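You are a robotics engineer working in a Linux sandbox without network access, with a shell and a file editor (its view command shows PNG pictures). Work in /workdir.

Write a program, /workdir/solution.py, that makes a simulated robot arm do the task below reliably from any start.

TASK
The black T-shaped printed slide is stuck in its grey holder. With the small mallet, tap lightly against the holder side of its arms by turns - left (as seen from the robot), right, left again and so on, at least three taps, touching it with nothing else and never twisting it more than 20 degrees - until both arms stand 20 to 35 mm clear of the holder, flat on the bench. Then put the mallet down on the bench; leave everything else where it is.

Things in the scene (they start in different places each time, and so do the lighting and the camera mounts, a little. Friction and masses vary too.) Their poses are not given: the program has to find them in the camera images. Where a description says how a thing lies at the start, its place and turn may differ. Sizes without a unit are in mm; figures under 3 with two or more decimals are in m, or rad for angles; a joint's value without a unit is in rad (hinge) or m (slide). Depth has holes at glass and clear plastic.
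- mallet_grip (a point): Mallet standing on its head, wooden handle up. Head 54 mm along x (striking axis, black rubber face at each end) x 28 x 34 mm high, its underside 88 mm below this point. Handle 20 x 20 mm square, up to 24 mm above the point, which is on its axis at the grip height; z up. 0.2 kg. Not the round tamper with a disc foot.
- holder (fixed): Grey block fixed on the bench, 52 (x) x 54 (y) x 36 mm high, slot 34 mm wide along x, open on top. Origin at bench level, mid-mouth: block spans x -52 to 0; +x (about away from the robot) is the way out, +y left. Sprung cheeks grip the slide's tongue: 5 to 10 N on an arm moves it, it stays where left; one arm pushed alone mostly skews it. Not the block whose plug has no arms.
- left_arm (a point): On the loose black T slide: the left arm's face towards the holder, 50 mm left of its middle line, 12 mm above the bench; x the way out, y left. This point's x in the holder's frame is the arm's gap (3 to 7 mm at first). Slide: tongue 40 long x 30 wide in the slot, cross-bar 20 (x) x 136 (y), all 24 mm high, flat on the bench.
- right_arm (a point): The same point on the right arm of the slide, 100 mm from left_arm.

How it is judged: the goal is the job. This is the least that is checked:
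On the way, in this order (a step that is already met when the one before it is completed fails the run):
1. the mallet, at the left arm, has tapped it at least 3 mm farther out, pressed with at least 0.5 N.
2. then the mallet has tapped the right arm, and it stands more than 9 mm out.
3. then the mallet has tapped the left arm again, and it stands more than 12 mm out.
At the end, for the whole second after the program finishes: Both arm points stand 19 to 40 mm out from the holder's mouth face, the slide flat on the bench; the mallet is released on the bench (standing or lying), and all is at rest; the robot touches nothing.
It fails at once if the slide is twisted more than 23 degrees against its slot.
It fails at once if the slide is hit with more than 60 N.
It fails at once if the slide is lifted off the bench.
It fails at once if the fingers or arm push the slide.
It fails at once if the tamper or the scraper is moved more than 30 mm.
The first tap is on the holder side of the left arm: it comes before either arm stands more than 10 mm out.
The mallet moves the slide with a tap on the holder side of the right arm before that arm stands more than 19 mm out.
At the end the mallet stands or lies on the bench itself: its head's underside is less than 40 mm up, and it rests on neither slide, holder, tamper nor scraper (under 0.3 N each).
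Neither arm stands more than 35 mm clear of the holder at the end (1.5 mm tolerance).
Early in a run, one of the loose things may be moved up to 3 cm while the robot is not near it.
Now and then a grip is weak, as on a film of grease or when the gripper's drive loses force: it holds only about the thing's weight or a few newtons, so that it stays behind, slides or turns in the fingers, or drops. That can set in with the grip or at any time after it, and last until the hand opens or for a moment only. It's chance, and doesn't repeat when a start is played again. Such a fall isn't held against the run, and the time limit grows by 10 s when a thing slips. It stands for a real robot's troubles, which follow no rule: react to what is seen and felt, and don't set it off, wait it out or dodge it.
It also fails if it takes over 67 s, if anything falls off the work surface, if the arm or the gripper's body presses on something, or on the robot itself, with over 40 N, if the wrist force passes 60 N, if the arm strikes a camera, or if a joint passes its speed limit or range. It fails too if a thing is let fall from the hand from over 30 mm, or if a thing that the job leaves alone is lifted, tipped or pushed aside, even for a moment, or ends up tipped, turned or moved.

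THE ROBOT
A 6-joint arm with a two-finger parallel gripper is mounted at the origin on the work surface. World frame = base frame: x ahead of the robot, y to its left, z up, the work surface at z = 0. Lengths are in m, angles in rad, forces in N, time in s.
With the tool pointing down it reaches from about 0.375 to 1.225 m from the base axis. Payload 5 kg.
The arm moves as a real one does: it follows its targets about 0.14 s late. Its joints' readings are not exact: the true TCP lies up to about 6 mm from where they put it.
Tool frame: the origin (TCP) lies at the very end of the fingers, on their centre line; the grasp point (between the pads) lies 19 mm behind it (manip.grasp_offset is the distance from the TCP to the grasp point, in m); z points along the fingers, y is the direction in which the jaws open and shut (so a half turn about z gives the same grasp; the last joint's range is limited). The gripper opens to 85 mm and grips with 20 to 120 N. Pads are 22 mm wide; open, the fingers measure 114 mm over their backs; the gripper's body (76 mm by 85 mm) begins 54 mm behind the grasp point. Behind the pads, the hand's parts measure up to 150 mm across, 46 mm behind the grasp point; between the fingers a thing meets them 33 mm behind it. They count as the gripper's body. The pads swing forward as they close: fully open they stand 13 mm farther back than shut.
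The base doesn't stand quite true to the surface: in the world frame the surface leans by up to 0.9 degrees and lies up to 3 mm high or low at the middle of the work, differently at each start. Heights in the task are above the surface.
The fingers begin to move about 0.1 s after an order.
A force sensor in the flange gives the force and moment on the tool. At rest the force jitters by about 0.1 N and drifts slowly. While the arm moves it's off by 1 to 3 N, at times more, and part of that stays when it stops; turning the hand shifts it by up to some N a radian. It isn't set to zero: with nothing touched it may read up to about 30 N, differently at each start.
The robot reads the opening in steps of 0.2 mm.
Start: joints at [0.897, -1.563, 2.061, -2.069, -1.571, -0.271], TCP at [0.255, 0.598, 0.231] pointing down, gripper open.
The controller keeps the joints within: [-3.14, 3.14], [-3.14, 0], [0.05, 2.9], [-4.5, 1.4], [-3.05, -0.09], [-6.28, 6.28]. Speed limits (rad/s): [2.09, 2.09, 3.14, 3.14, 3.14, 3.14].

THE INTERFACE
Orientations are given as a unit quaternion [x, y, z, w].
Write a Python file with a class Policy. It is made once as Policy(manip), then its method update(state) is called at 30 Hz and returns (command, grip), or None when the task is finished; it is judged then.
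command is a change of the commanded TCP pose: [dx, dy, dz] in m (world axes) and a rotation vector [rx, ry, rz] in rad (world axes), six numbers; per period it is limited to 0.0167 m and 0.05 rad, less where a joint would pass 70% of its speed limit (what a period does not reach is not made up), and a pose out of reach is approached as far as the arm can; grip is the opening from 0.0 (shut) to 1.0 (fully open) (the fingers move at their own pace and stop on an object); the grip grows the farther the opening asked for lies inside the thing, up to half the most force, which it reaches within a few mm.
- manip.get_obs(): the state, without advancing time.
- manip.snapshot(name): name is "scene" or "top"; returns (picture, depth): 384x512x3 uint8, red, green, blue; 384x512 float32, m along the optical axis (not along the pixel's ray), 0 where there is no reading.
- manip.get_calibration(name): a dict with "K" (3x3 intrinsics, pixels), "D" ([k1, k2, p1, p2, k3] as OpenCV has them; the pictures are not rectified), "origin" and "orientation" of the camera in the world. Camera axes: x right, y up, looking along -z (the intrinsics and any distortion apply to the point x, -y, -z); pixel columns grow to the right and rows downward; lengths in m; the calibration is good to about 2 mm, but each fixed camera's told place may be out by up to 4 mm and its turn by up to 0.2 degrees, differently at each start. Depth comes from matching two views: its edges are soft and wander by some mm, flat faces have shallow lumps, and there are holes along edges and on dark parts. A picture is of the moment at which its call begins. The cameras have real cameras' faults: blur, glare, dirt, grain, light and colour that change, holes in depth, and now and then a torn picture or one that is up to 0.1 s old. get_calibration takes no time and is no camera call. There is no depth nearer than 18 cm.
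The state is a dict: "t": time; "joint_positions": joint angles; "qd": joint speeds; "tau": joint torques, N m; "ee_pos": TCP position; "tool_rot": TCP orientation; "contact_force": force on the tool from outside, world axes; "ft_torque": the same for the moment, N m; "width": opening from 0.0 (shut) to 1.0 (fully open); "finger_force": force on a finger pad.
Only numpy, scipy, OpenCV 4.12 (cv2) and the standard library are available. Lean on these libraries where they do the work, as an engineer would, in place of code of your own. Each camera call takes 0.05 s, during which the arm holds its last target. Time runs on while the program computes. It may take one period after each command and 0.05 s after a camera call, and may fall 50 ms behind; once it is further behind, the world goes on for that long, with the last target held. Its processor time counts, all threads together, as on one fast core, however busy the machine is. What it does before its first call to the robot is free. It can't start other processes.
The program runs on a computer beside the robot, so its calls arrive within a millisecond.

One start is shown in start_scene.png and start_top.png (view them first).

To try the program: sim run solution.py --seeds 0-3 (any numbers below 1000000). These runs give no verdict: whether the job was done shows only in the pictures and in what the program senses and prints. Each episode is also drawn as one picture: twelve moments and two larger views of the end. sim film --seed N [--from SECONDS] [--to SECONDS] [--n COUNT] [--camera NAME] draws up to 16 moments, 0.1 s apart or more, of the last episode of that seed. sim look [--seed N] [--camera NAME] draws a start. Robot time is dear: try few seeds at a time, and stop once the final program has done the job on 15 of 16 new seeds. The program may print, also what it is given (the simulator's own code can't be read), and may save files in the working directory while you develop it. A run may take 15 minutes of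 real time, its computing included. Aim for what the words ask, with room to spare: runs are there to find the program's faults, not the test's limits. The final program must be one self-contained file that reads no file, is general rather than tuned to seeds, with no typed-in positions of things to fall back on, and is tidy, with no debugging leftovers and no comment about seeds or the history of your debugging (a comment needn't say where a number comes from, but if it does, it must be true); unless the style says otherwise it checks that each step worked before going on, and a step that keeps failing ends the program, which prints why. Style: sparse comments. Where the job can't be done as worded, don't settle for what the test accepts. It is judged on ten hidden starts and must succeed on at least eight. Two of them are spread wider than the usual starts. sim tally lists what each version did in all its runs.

View /workdir/start_scene.png

View /workdir/start_top.png

```bash
cd /workdir; ls -la; sim --help; sim run --help; sim look --help; sim film --help; nproc; python3 -c "import matplotlib; print('mpl')"
```

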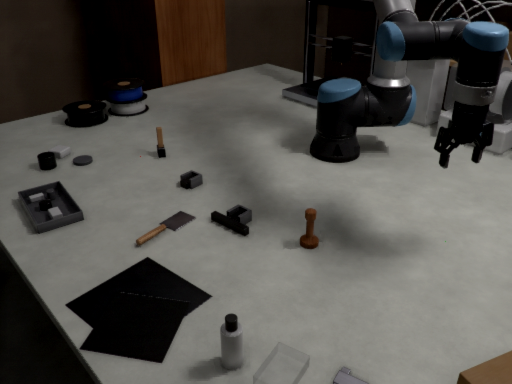

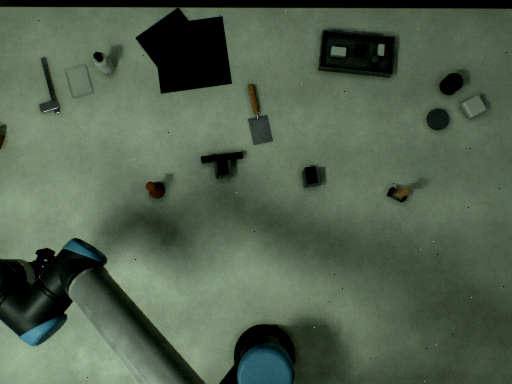

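```text
total 488
drwxr-xr-x  3 agent agent   4096 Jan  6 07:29 .
drwxr-xr-x 23 root  root    4096 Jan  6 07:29 ..
drwxr-xr-x  2 agent agent   4096 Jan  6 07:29 pics
-rw-r--r--  1 agent agent 212722 Jan  1  1970 start_scene.png
-rw-r--r--  1 agent agent 274077 Jan  1  1970 start_top.png
usage: sim [-h] {run,look,film,tally} ...

positional arguments:
  {run,look,film,tally}

options:
  -h, --help            show this help message and exit
usage: sim run [-h] [--seeds SEEDS] [--film] program

positional arguments:
  program

options:
  -h, --help     show this help message and exit
  --seeds SEEDS
  --film
usage: sim look [-h] [--seed SEED] [--camera CAMERA]

options:
  -h, --help       show this help message and exit
  --seed SEED
  --camera CAMERA
usage: sim film [-h] [--seed SEED] [--from START] [--to STOP] [--n N]
                [--camera CAMERA]

options:
  -h, --help       show this help message and exit
  --seed SEED
  --from START
  --to STOP
  --n N
  --camera CAMERA
4
Traceback (most recent call last):
  File "<string>", line 1, in <module>
    import matplotlib; print('mpl')
    ^^^^^^^^^^^^^^^^^
ModuleNotFoundError: No module named 'matplotlib'
```

```bash
cd /workdir; mkdir -p data; cat > grab.py <<'E'
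import numpy as np, pickle, time, os
class Policy:
    def __init__(s, m):
        s.m=m
    def update(s, st):
        m=s.m
        d={'st':st,'go':m.grasp_offset}
        for n in ('top','scene'):
            d[n+'_cal']=m.get_calibration(n)
            d[n]=[m.snapshot(n) for i in range(8)]
        k=len(os.listdir('data'))
        pickle.dump(d,open('data/g_%d.pkl'%int(time.time()*1000),'wb'))
        print(st, d['top_cal'], d['scene_cal'], m.grasp_offset, [a for a in dir(m) if a[0]!='_'])
        return None
E
sim run grab.py --seeds 0-7; ls data pics; sim tally
```

```text
seed 0: ran (2.1 s)
  peaks (forces smoothed over 0.04 s; joint_speed as a share of its limit): {'wrist_N': 0.03, 'joint_speed': 0.0}
  printed:
    {'t': 0.0, 'joint_positions': array([ 0.89699147, -1.56330461,  2.06121654, -2.06879704, -1.5707997 ,
           -0.2710224 ]), 'qd': array([ 0.00051229, -0.0004653 , -0.00290163,  0.00070011, -0.00220302,
            0.00010467]), 'tau': array([-6.37020131e-03, -4.28850288e+01, -4.11417263e+01, -4.12115007e+00,
           -1.75232472e-02,  1.33626277e-02]), 'ee_pos': array([0.25480913, 0.5979841 , 0.2313384 ]), 'tool_rot': array([ 8.34260045e-01,  5.51371178e-01,  4.27593441e-05, -1.20668376e-05]), 'contact_force': array([  3.49639361,   6.5433222 , -10.94878954]), 'ft_torque': array([ 0.15777936, -0.20322844, -0.07002343]), 'finger_force': 0.0, 'width': 0.9990632318501169} {'K': array([[486.63466667,   0.        , 252.25733333],
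           [  0.        , 486.12266667, 194.01733333],
           [  0.        ,   0.        ,   1.        ]]), 'D': array([0., 0., 0., 0., 0.]), 'origin': array([0.31331086, 0.02158409, 1.56957481]), 'orientation': array([-0.04683982,  0.04206558,  0.70794531, -0.70345572])} {'K': array([[484.8       ,   0.        , 248.82266667],
           [  0.        , 484.256     , 178.32666667],
           [  0.        ,   0.        ,   1.        ]]), 'D': array([0., 0., 0., 0., 0.]), 'origin': array([1.3232353 , 1.08661484, 0.78462501]), 'orientation': array([0.17440028, 0.4837938 , 0.81096063, 0.27905368])} 0.0187 ['Unreachable', 'get_calibration', 'get_obs', 'grasp_offset', 'snapshot']
seed 1: ran (2.1 s)
  peaks (forces smoothed over 0.04 s; joint_speed as a share of its limit): {'wrist_N': 0.02, 'joint_speed': 0.0}
  printed:
    {'t': 0.0, 'joint_positions': array([ 0.89700176, -1.56329503,  2.06120175, -2.06880711, -1.57079696,
           -0.27099485]), 'qd': array([-0.00031089,  0.00024667, -0.00122029, -0.00037675,  0.00142306,
            0.00126876]), 'tau': array([-6.53994839e-01, -4.18302040e+01, -4.14579235e+01, -4.14686179e+00,
            1.14268035e-02,  3.10086186e-02]), 'ee_pos': array([0.25480967, 0.59799638, 0.2313428 ]), 'tool_rot': array([ 8.34264803e-01,  5.51363977e-01,  4.96059437e-05, -1.57200711e-05]), 'contact_force': array([ 0.92557844, -6.3639577 , -2.82669353]), 'ft_torque': array([-0.05929077,  0.03222314, -0.07661322]), 'finger_force': 0.0, 'width': 0.9990632318501169} {'K': array([[486.63466667,   0.        , 252.25733333],
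           [  0.        , 486.12266667, 194.01733333],
           [  0.        ,   0.        ,   1.        ]]), 'D': array([0., 0., 0., 0., 0.]), 'origin': array([0.31763671, 0.04581435, 1.59181588]), 'orientation': array([-0.04278234,  0.04219771,  0.71293988, -0.69864566])} {'K': array([[484.8       ,   0.        , 248.82266667],
           [  0.        , 484.256     , 178.32666667],
           [  0.        ,   0.        ,   1.        ]]), 'D': array([0., 0., 0., 0., 0.]), 'origin': array([1.33403104, 1.07173219, 0.72561779]), 'orientation': array([0.18303004, 0.49267852, 0.80260236, 0.28212999])} 0.0187 ['Unreachable', 'get_calibration', 'get_obs', 'grasp_offset', 'snapshot']
seed 2: ran (2.1 s)
  peaks (forces smoothed over 0.04 s; joint_speed as a share of its limit): {'wrist_N': 0.04, 'joint_speed': 0.0}
  printed:
    {'t': 0.0, 'joint_positions': array([ 0.89701576, -1.56329469,  2.06120841, -2.06879773, -1.57080829,
           -0.27098652]), 'qd': array([-0.00023713, -0.00066244,  0.00094498,  0.00062499,  0.00105358,
           -0.00105822]), 'tau': array([ 1.48687553e-01, -4.32124745e+01, -4.10640876e+01, -4.11453974e+00,
           -1.25267938e-02, -2.39377463e-02]), 'ee_pos': array([0.25479984, 0.59799286, 0.23133732]), 'tool_rot': array([ 8.34263238e-01,  5.51366346e-01,  4.35551095e-05, -7.80902839e-06]), 'contact_force': array([-0.26299649, -2.32145502, -9.42949195]), 'ft_torque': array([ 0.08916467,  0.12547507, -0.03194322]), 'finger_force': 0.0, 'width': 0.9990632318501169} {'K': array([[486.63466667,   0.        , 252.25733333],
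           [  0.        , 486.12266667, 194.01733333],
           [  0.        ,   0.        ,   1.        ]]), 'D': array([0., 0., 0., 0., 0.]), 'origin': array([0.30334404, 0.04584692, 1.59171708]), 'orientation': array([ 0.0431326 , -0.05015023, -0.70005644,  0.71101724])} {'K': array([[484.8       ,   0.        , 248.82266667],
           [  0.        , 484.256     , 178.32666667],
           [  0.        ,   0.        ,   1.        ]]), 'D': array([0., 0., 0., 0., 0.]), 'origin': array([1.34094854, 1.08968818, 0.77375142]), 'orientation': array([0.1643527 , 0.48991045, 0.80549068, 0.29010465])} 0.0187 ['Unreachable', 'get_calibration', 'get_obs', 'grasp_offset', 'snapshot']
seed 3: ran (2.1 s)
  peaks (forces smoothed over 0.04 s; joint_speed as a share of its limit): {'wrist_N': 0.03, 'joint_speed': 0.0}
  printed:
    {'t': 0.0, 'joint_positions': array([ 0.89700569, -1.56329657,  2.0611981 , -2.06879896, -1.57078282,
           -0.27100015]), 'qd': array([-6.29973307e-04,  8.22922850e-04,  4.34392702e-05,  9.19302322e-04,
           -1.35918668e-03, -8.37261133e-04]), 'tau': array([ 7.85369792e-01, -4.34747838e+01, -4.10024168e+01, -4.07105070e+00,
            3.05263003e-02, -4.86991934e-03]), 'ee_pos': array([0.25480387, 0.59799964, 0.23134506]), 'tool_rot': array([ 8.34262257e-01,  5.51367830e-01,  4.60162249e-05, -2.19930305e-05]), 'contact_force': array([3.12679748, 0.07692211, 0.46680626]), 'ft_torque': array([-0.00371425, -0.04116136, -0.01440196]), 'finger_force': 0.0, 'width': 0.9990632318501169} {'K': array([[486.63466667,   0.        , 252.25733333],
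           [  0.        , 486.12266667, 194.01733333],
           [  0.        ,   0.        ,   1.        ]]), 'D': array([0., 0., 0., 0., 0.]), 'origin': array([0.2971104 , 0.03862199, 1.58889683]), 'orientation': array([ 0.0467371 , -0.03898951, -0.6977167 ,  0.71378349])} {'K': array([[484.8       ,   0.        , 248.82266667],
           [  0.        , 484.256     , 178.32666667],
           [  0.        ,   0.        ,   1.        ]]), 'D': array([0., 0., 0., 0., 0.]), 'origin': array([1.33009383, 1.07846142, 0.77696454]), 'orientation': array([0.16464873, 0.48697419, 0.80761001, 0.28898617])} 0.0187 ['Unreachable', 'get_calibration', 'get_obs', 'grasp_offset', 'snapshot']
seed 4: ran (2.1 s)
  peaks (forces smoothed over 0.04 s; joint_speed as a share of its limit): {'wrist_N': 0.02, 'joint_speed': 0.0}
  printed:
    {'t': 0.0, 'joint_positions': array([ 0.89700436, -1.56329459,  2.0612055 , -2.06879059, -1.57079476,
           -0.27100115]), 'qd': array([-1.41950321e-05,  3.41986004e-04, -3.17534476e-04, -7.84365664e-04,
           -8.13402425e-04,  3.63865343e-04]), 'tau': array([-4.76393893e-01, -4.19522227e+01, -4.14667056e+01, -4.13767387e+00,
           -4.40734288e-02, -1.80457170e-02]), 'ee_pos': array([0.25480332, 0.59799206, 0.23133821]), 'tool_rot': array([ 8.34262349e-01,  5.51367692e-01,  3.94122580e-05, -1.35768254e-05]), 'contact_force': array([-7.88338842, -0.74076249, -2.33781058]), 'ft_torque': array([ 0.00568146,  0.24215371, -0.07994408]), 'finger_force': 0.0, 'width': 0.9990632318501169} {'K': array([[486.63466667,   0.        , 252.25733333],
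           [  0.        , 486.12266667, 194.01733333],
           [  0.        ,   0.        ,   1.        ]]), 'D': array([0., 0., 0., 0., 0.]), 'origin': array([0.3125869 , 0.03591792, 1.59856503]), 'orientation': array([ 0.04741124, -0.04154612, -0.7011945 ,  0.71017771])} {'K': array([[484.8       ,   0.        , 248.82266667],
           [  0.        , 484.256     , 178.32666667],
           [  0.        ,   0.        ,   1.        ]]), 'D': array([0., 0., 0., 0., 0.]), 'origin': array([1.3460063 , 1.1094766 , 0.75293448]), 'orientation': array([0.17778754, 0.49681728, 0.79900087, 0.28837785])} 0.0187 ['Unreachable', 'get_calibration', 'get_obs', 'grasp_offset', 'snapshot']
seed 5: ran (2.1 s)
  peaks (forces smoothed over 0.04 s; joint_speed as a share of its limit): {'wrist_N': 0.03, 'joint_speed': 0.0}
  printed:
    {'t': 0.0, 'joint_positions': array([ 0.89700642, -1.56330567,  2.06120273, -2.06881472, -1.57079283,
           -0.27101419]), 'qd': array([ 0.00042525,  0.00157795, -0.00049977, -0.00176039,  0.0012851 ,
           -0.00021733]), 'tau': array([-1.17273708e-02, -4.33038728e+01, -4.11012267e+01, -4.08579424e+00,
           -5.90722419e-02,  1.56479168e-02]), 'ee_pos': array([0.25480665, 0.59799919, 0.23134977]), 'tool_rot': array([ 8.34258186e-01,  5.51373988e-01,  5.71814686e-05, -2.03418158e-05]), 'contact_force': array([ 1.42380083, -7.66950312, -1.52620788]), 'ft_torque': array([-0.46814506, -0.15249829,  0.31888964]), 'finger_force': 0.0, 'width': 0.9990632318501169} {'K': array([[486.63466667,   0.        , 252.25733333],
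           [  0.        , 486.12266667, 194.01733333],
           [  0.        ,   0.        ,   1.        ]]), 'D': array([0., 0., 0., 0., 0.]), 'origin': array([0.30722484, 0.03662829, 1.58020363]), 'orientation': array([-0.04291046,  0.04327557,  0.71100233, -0.7005438 ])} {'K': array([[484.8       ,   0.        , 248.82266667],
           [  0.        , 484.256     , 178.32666667],
           [  0.        ,   0.        ,   1.        ]]), 'D': array([0., 0., 0., 0., 0.]), 'origin': array([1.32861669, 1.06978543, 0.77233199]), 'orientation': array([0.17849586, 0.48681612, 0.81232508, 0.26697802])} 0.0187 ['Unreachable', 'get_calibration', 'get_obs', 'grasp_offset', 'snapshot']
seed 6: ran (2.1 s)
  peaks (forces smoothed over 0.04 s; joint_speed as a share of its limit): {'wrist_N': 0.03, 'joint_speed': 0.0}
  printed:
    {'t': 0.0, 'joint_positions': array([ 0.89699048, -1.56330732,  2.06120254, -2.06880327, -1.57081163,
           -0.27098842]), 'qd': array([-0.0008686 ,  0.00122972, -0.00011968, -0.00043574, -0.00160983,
            0.00065064]), 'tau': array([-5.85529706e-01, -4.21702235e+01, -4.13926366e+01, -4.10025883e+00,
            7.98210722e-03,  1.49459117e-02]), 'ee_pos': array([0.25481838, 0.59798915, 0.23134955]), 'tool_rot': array([ 8.34269685e-01,  5.51356590e-01,  5.55039438e-05, -9.91937343e-06]), 'contact_force': array([-3.34262551,  8.7636227 ,  0.96093796]), 'ft_torque': array([0.22859504, 0.07445214, 0.04546295]), 'finger_force': 0.0, 'width': 0.9990632318501169} {'K': array([[486.63466667,   0.        , 252.25733333],
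           [  0.        , 486.12266667, 194.01733333],
           [  0.        ,   0.        ,   1.        ]]), 'D': array([0., 0., 0., 0., 0.]), 'origin': array([0.35176846, 0.02637253, 1.58592977]), 'orientation': array([ 0.0365147 , -0.03596756, -0.70196041,  0.71036933])} {'K': array([[484.8       ,   0.        , 248.82266667],
           [  0.        , 484.256     , 178.32666667],
           [  0.        ,   0.        ,   1.        ]]), 'D': array([0., 0., 0., 0., 0.]), 'origin': array([1.33239665, 1.08365117, 0.76247129]), 'orientation': array([0.17730426, 0.48889839, 0.80662773, 0.28087946])} 0.0187 ['Unreachable', 'get_calibration', 'get_obs', 'grasp_offset', 'snapshot']
seed 7: ran (2.1 s)
  peaks (forces smoothed over 0.04 s; joint_speed as a share of its limit): {'wrist_N': 0.05, 'joint_speed': 0.0}
  printed:
    {'t': 0.0, 'joint_positions': array([ 0.89699414, -1.56329413,  2.06120022, -2.0688188 , -1.5707946 ,
           -0.2710107 ]), 'qd': array([-2.85792540e-04, -4.39647297e-05,  1.83621434e-04,  2.61334793e-04,
            1.13813570e-03, -8.23677739e-04]), 'tau': array([ 3.78077751e-01, -4.35074567e+01, -4.09977743e+01, -4.02980362e+00,
           -3.31497686e-02, -4.60864644e-02]), 'ee_pos': array([0.25481637, 0.59799822, 0.23134459]), 'tool_rot': array([ 8.34262532e-01,  5.51367413e-01,  5.50978505e-05, -1.87384600e-05]), 'contact_force': array([ 1.85286407, -6.14430541,  0.6593442 ]), 'ft_torque': array([-0.12389094, -0.04321646, -0.00741238]), 'finger_force': 0.0, 'width': 0.9990632318501169} {'K': array([[486.63466667,   0.        , 252.25733333],
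           [  0.        , 486.12266667, 194.01733333],
           [  0.        ,   0.        ,   1.        ]]), 'D': array([0., 0., 0., 0., 0.]), 'origin': array([0.28411799, 0.01697712, 1.57289101]), 'orientation': array([ 0.05821813, -0.04215194, -0.69555247,  0.71487105])} {'K': array([[484.8       ,   0.        , 248.82266667],
           [  0.        , 484.256     , 178.32666667],
           [  0.        ,   0.        ,   1.        ]]), 'D': array([0., 0., 0., 0., 0.]), 'origin': array([1.31256412, 1.06521088, 0.75531653]), 'orientation': array([0.16439426, 0.49287007, 0.80398087, 0.28925486])} 0.0187 ['Unreachable', 'get_calibration', 'get_obs', 'grasp_offset', 'snapshot']
8 run
data:
g_1799220712840.pkl
g_1799220713204.pkl
g_1799220713448.pkl
g_1799220713453.pkl
g_1799220720687.pkl
g_1799220720791.pkl
g_1799220721160.pkl
g_1799220721429.pkl

pics:
version 1, grab.py: 8 runs, on seeds 0-7; peak wrist force 0 N, highest fall 0 mm, largest shift of a thing to be left alone 0 mm
The program as it stands hasn't run.
```

```bash
cd /workdir; cat > viz.py <<'E'
import pickle,glob,numpy as np,cv2
from scipy.spatial.transform import Rotation as R
G=[pickle.load(open(f,'rb')) for f in sorted(glob.glob('data/g_*.pkl'))]
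def cloud(cal,d):
    K=cal['K'];v,u=np.mgrid[:384,:512]
    P=np.stack([(u-K[0,2])/K[0,0]*d,-(v-K[1,2])/K[1,1]*d,-d],-1)
    return P@R.from_quat(cal['orientation']).as_matrix().T+cal['origin']
if __name__=='__main__':
  for g in G: print(g['top_cal']['origin'])
  for n in ('top','scene'):
    ims=[g[n][0][0][...,::-1] for g in G]
    cv2.imwrite('pics/all_%s.png'%n,np.vstack([np.hstack(ims[i:i+3]+[ims[0]*0]*(3-len(ims[i:i+3]))) for i in (0,3,6)]))
E
python3 viz.py
```

View /workdir/pics/all_top.png

View /workdir/pics/all_scene.png

```text
[0.2971104  0.03862199 1.58889683]
[0.30334404 0.04584692 1.59171708]
[0.31331086 0.02158409 1.56957481]
[0.31763671 0.04581435 1.59181588]
[0.30722484 0.03662829 1.58020363]
[0.3125869  0.03591792 1.59856503]
[0.35176846 0.02637253 1.58592977]
[0.28411799 0.01697712 1.57289101]
```

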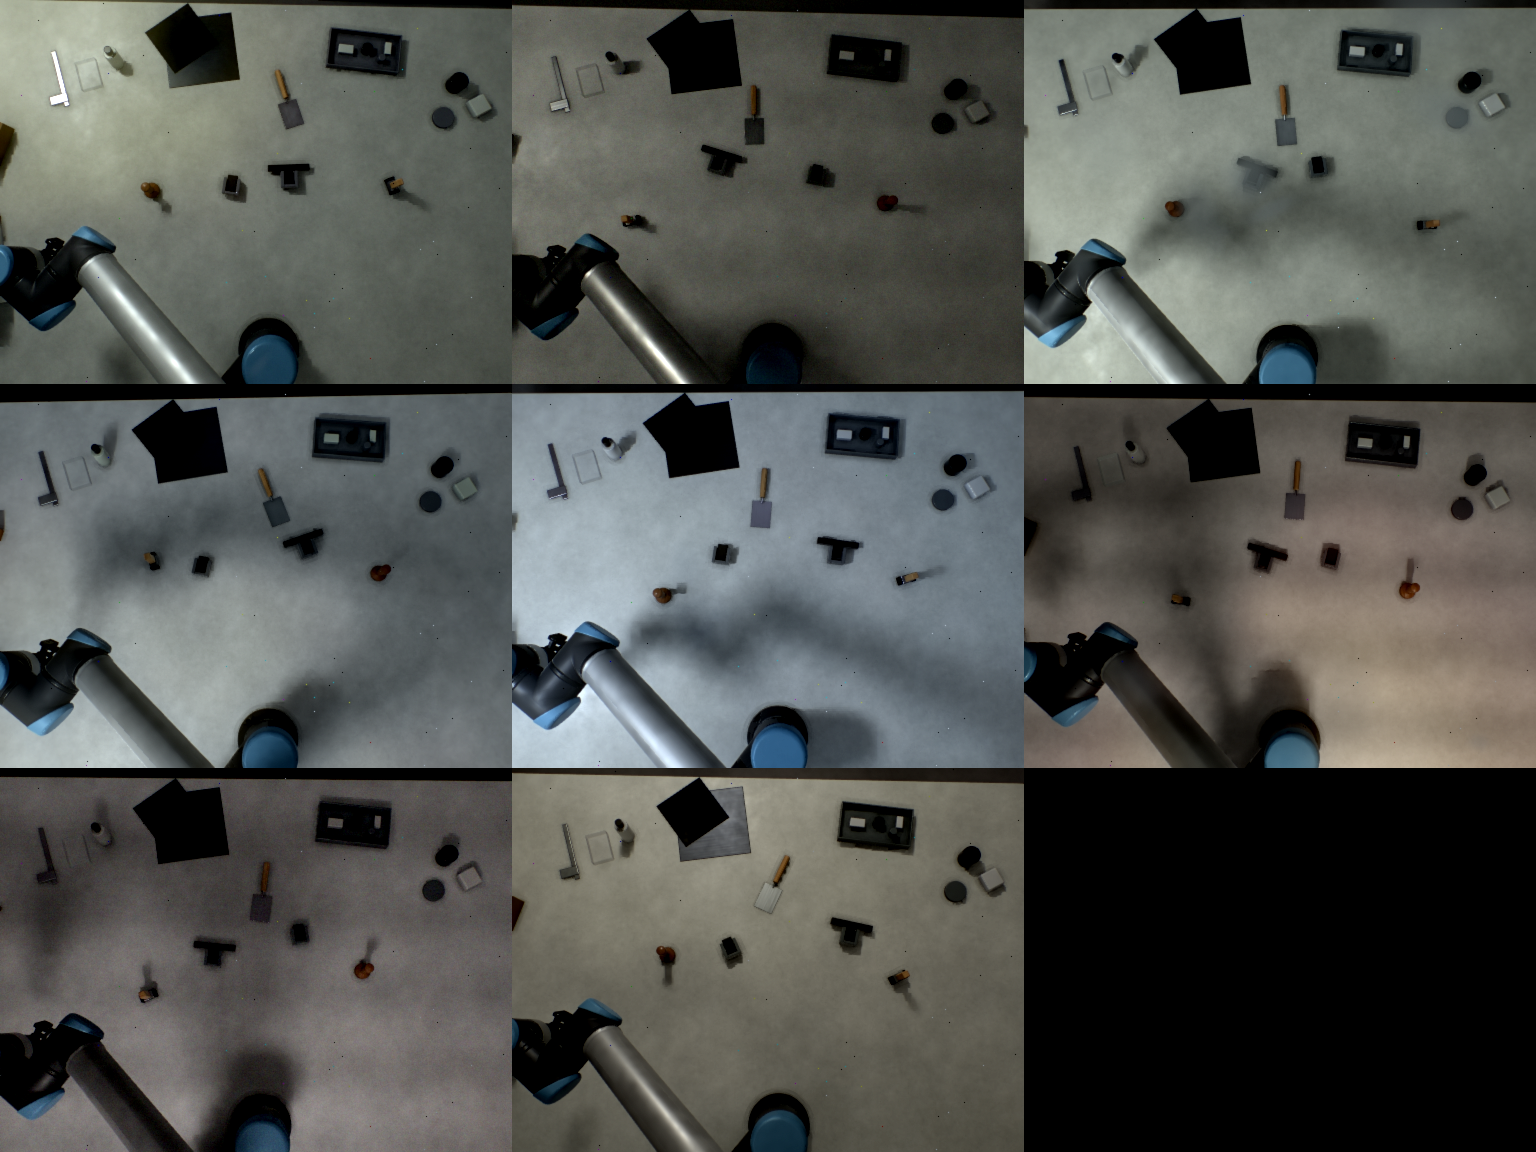

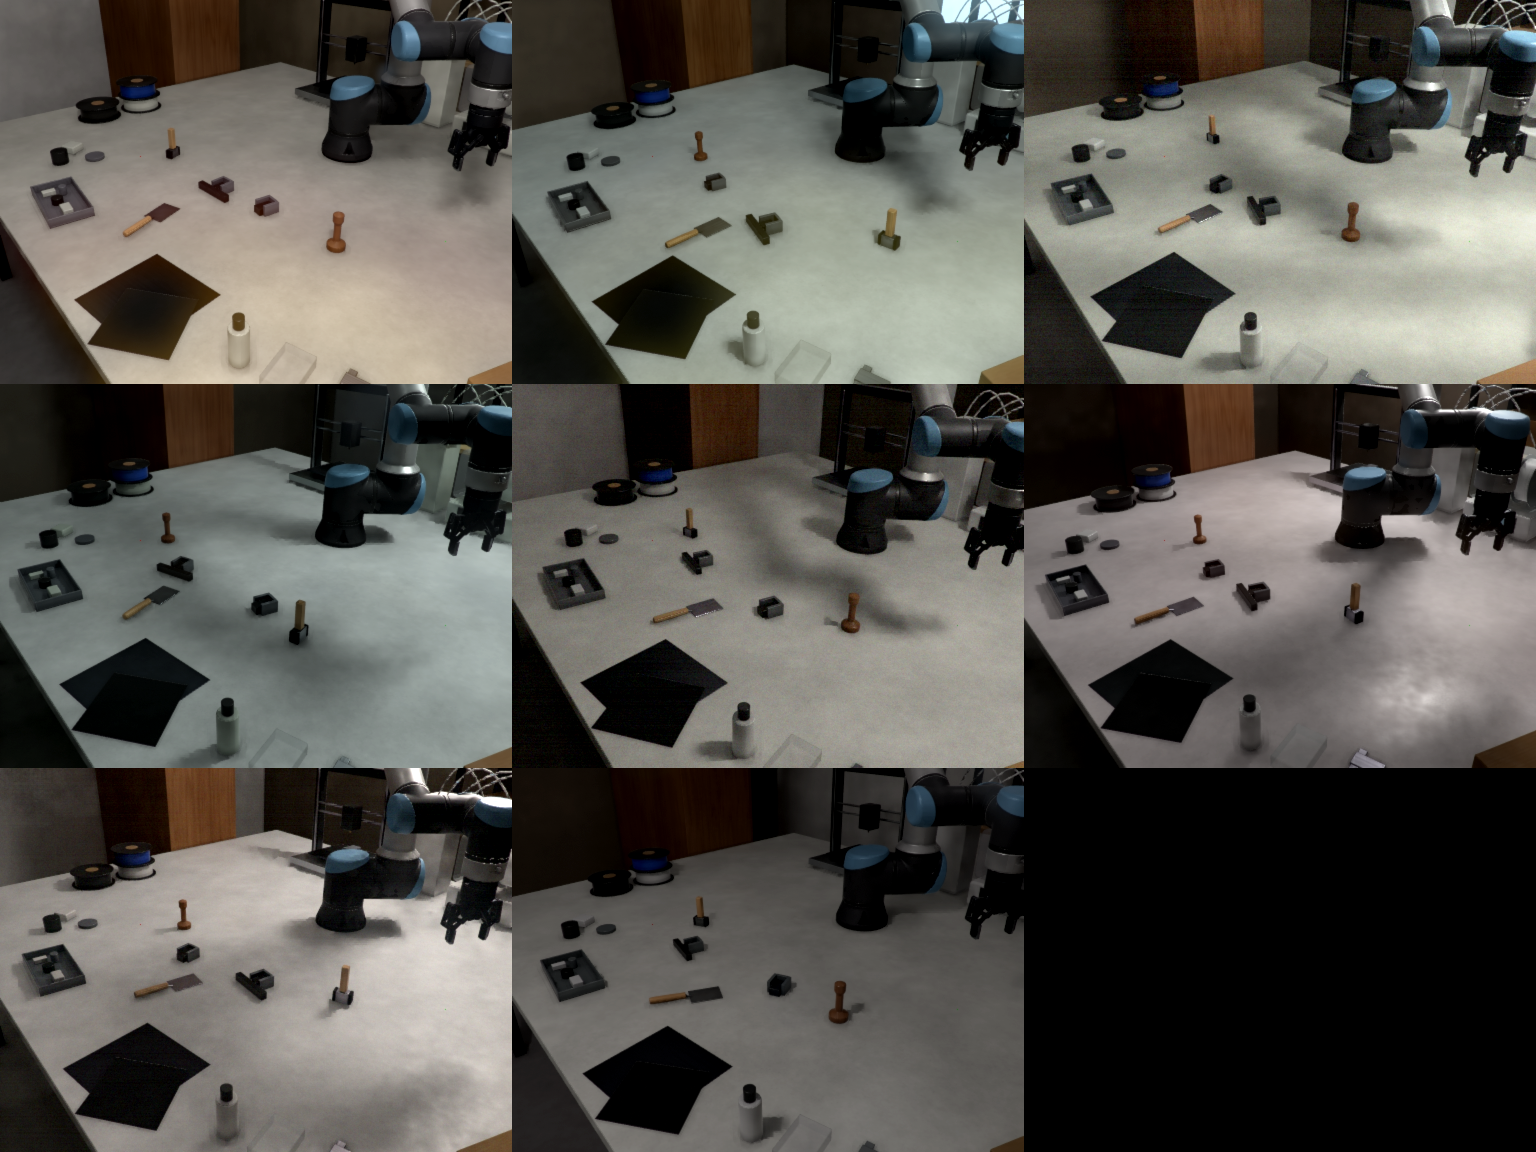

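```bash
cd /workdir; cat > viz2.py <<'E'
from viz import *
T=[(289,175),(211,160),(233,172),(304,160),(327,165),(243,172),(214,182),(339,163)]
M=[(394,185),(120,221),(404,225),(151,176),(396,194),(156,215),(148,226),(387,209)]
TS=[(217,188),(252,226),(239,209),(176,185),(185,177),(228,211),(254,215),(177,179)]
MS=[(172,145),(377,230),(189,130),(299,238),(178,139),(330,220),(343,219),(189,144)]
for n,A,B in (('top',T,M),('scene',TS,MS)):
  rows=[]
  for g,a,b in zip(G,A,B):
    im=np.mean([f[0] for f in g[n]],0)[...,::-1]
    D=np.array([f[1] for f in g[n]]); D[D==0]=np.nan
    d=np.nanmedian(D,0)
    row=[]
    for c,hm in ((a,.05),(b,.12)):
      sl=np.s_[c[1]-30:c[1]+30,c[0]-30:c[0]+30]
      x=im[sl]; x=(255*np.clip(x/np.percentile(x,95),0,1)**.6).astype('u1')
      row.append(x)
      for dd in (D[0],d):
        z=cloud(g[n+'_cal'],dd)[...,2][sl]; z-=np.nanmedian(z)
        y=cv2.applyColorMap(np.nan_to_num(np.clip((z+.01)/(hm+.01),0,1)*255).astype('u1'),cv2.COLORMAP_TURBO); y[np.isnan(z)]=255
        row.append(y)
    rows.append(np.hstack(row))
  cv2.imwrite('pics/z_%s.png'%n,cv2.resize(np.vstack(rows),None,fx=4,fy=4,interpolation=0))
E
python3 viz2.py 2>/dev/null
```

View /workdir/pics/z_top.png

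View /workdir/pics/z_scene.png

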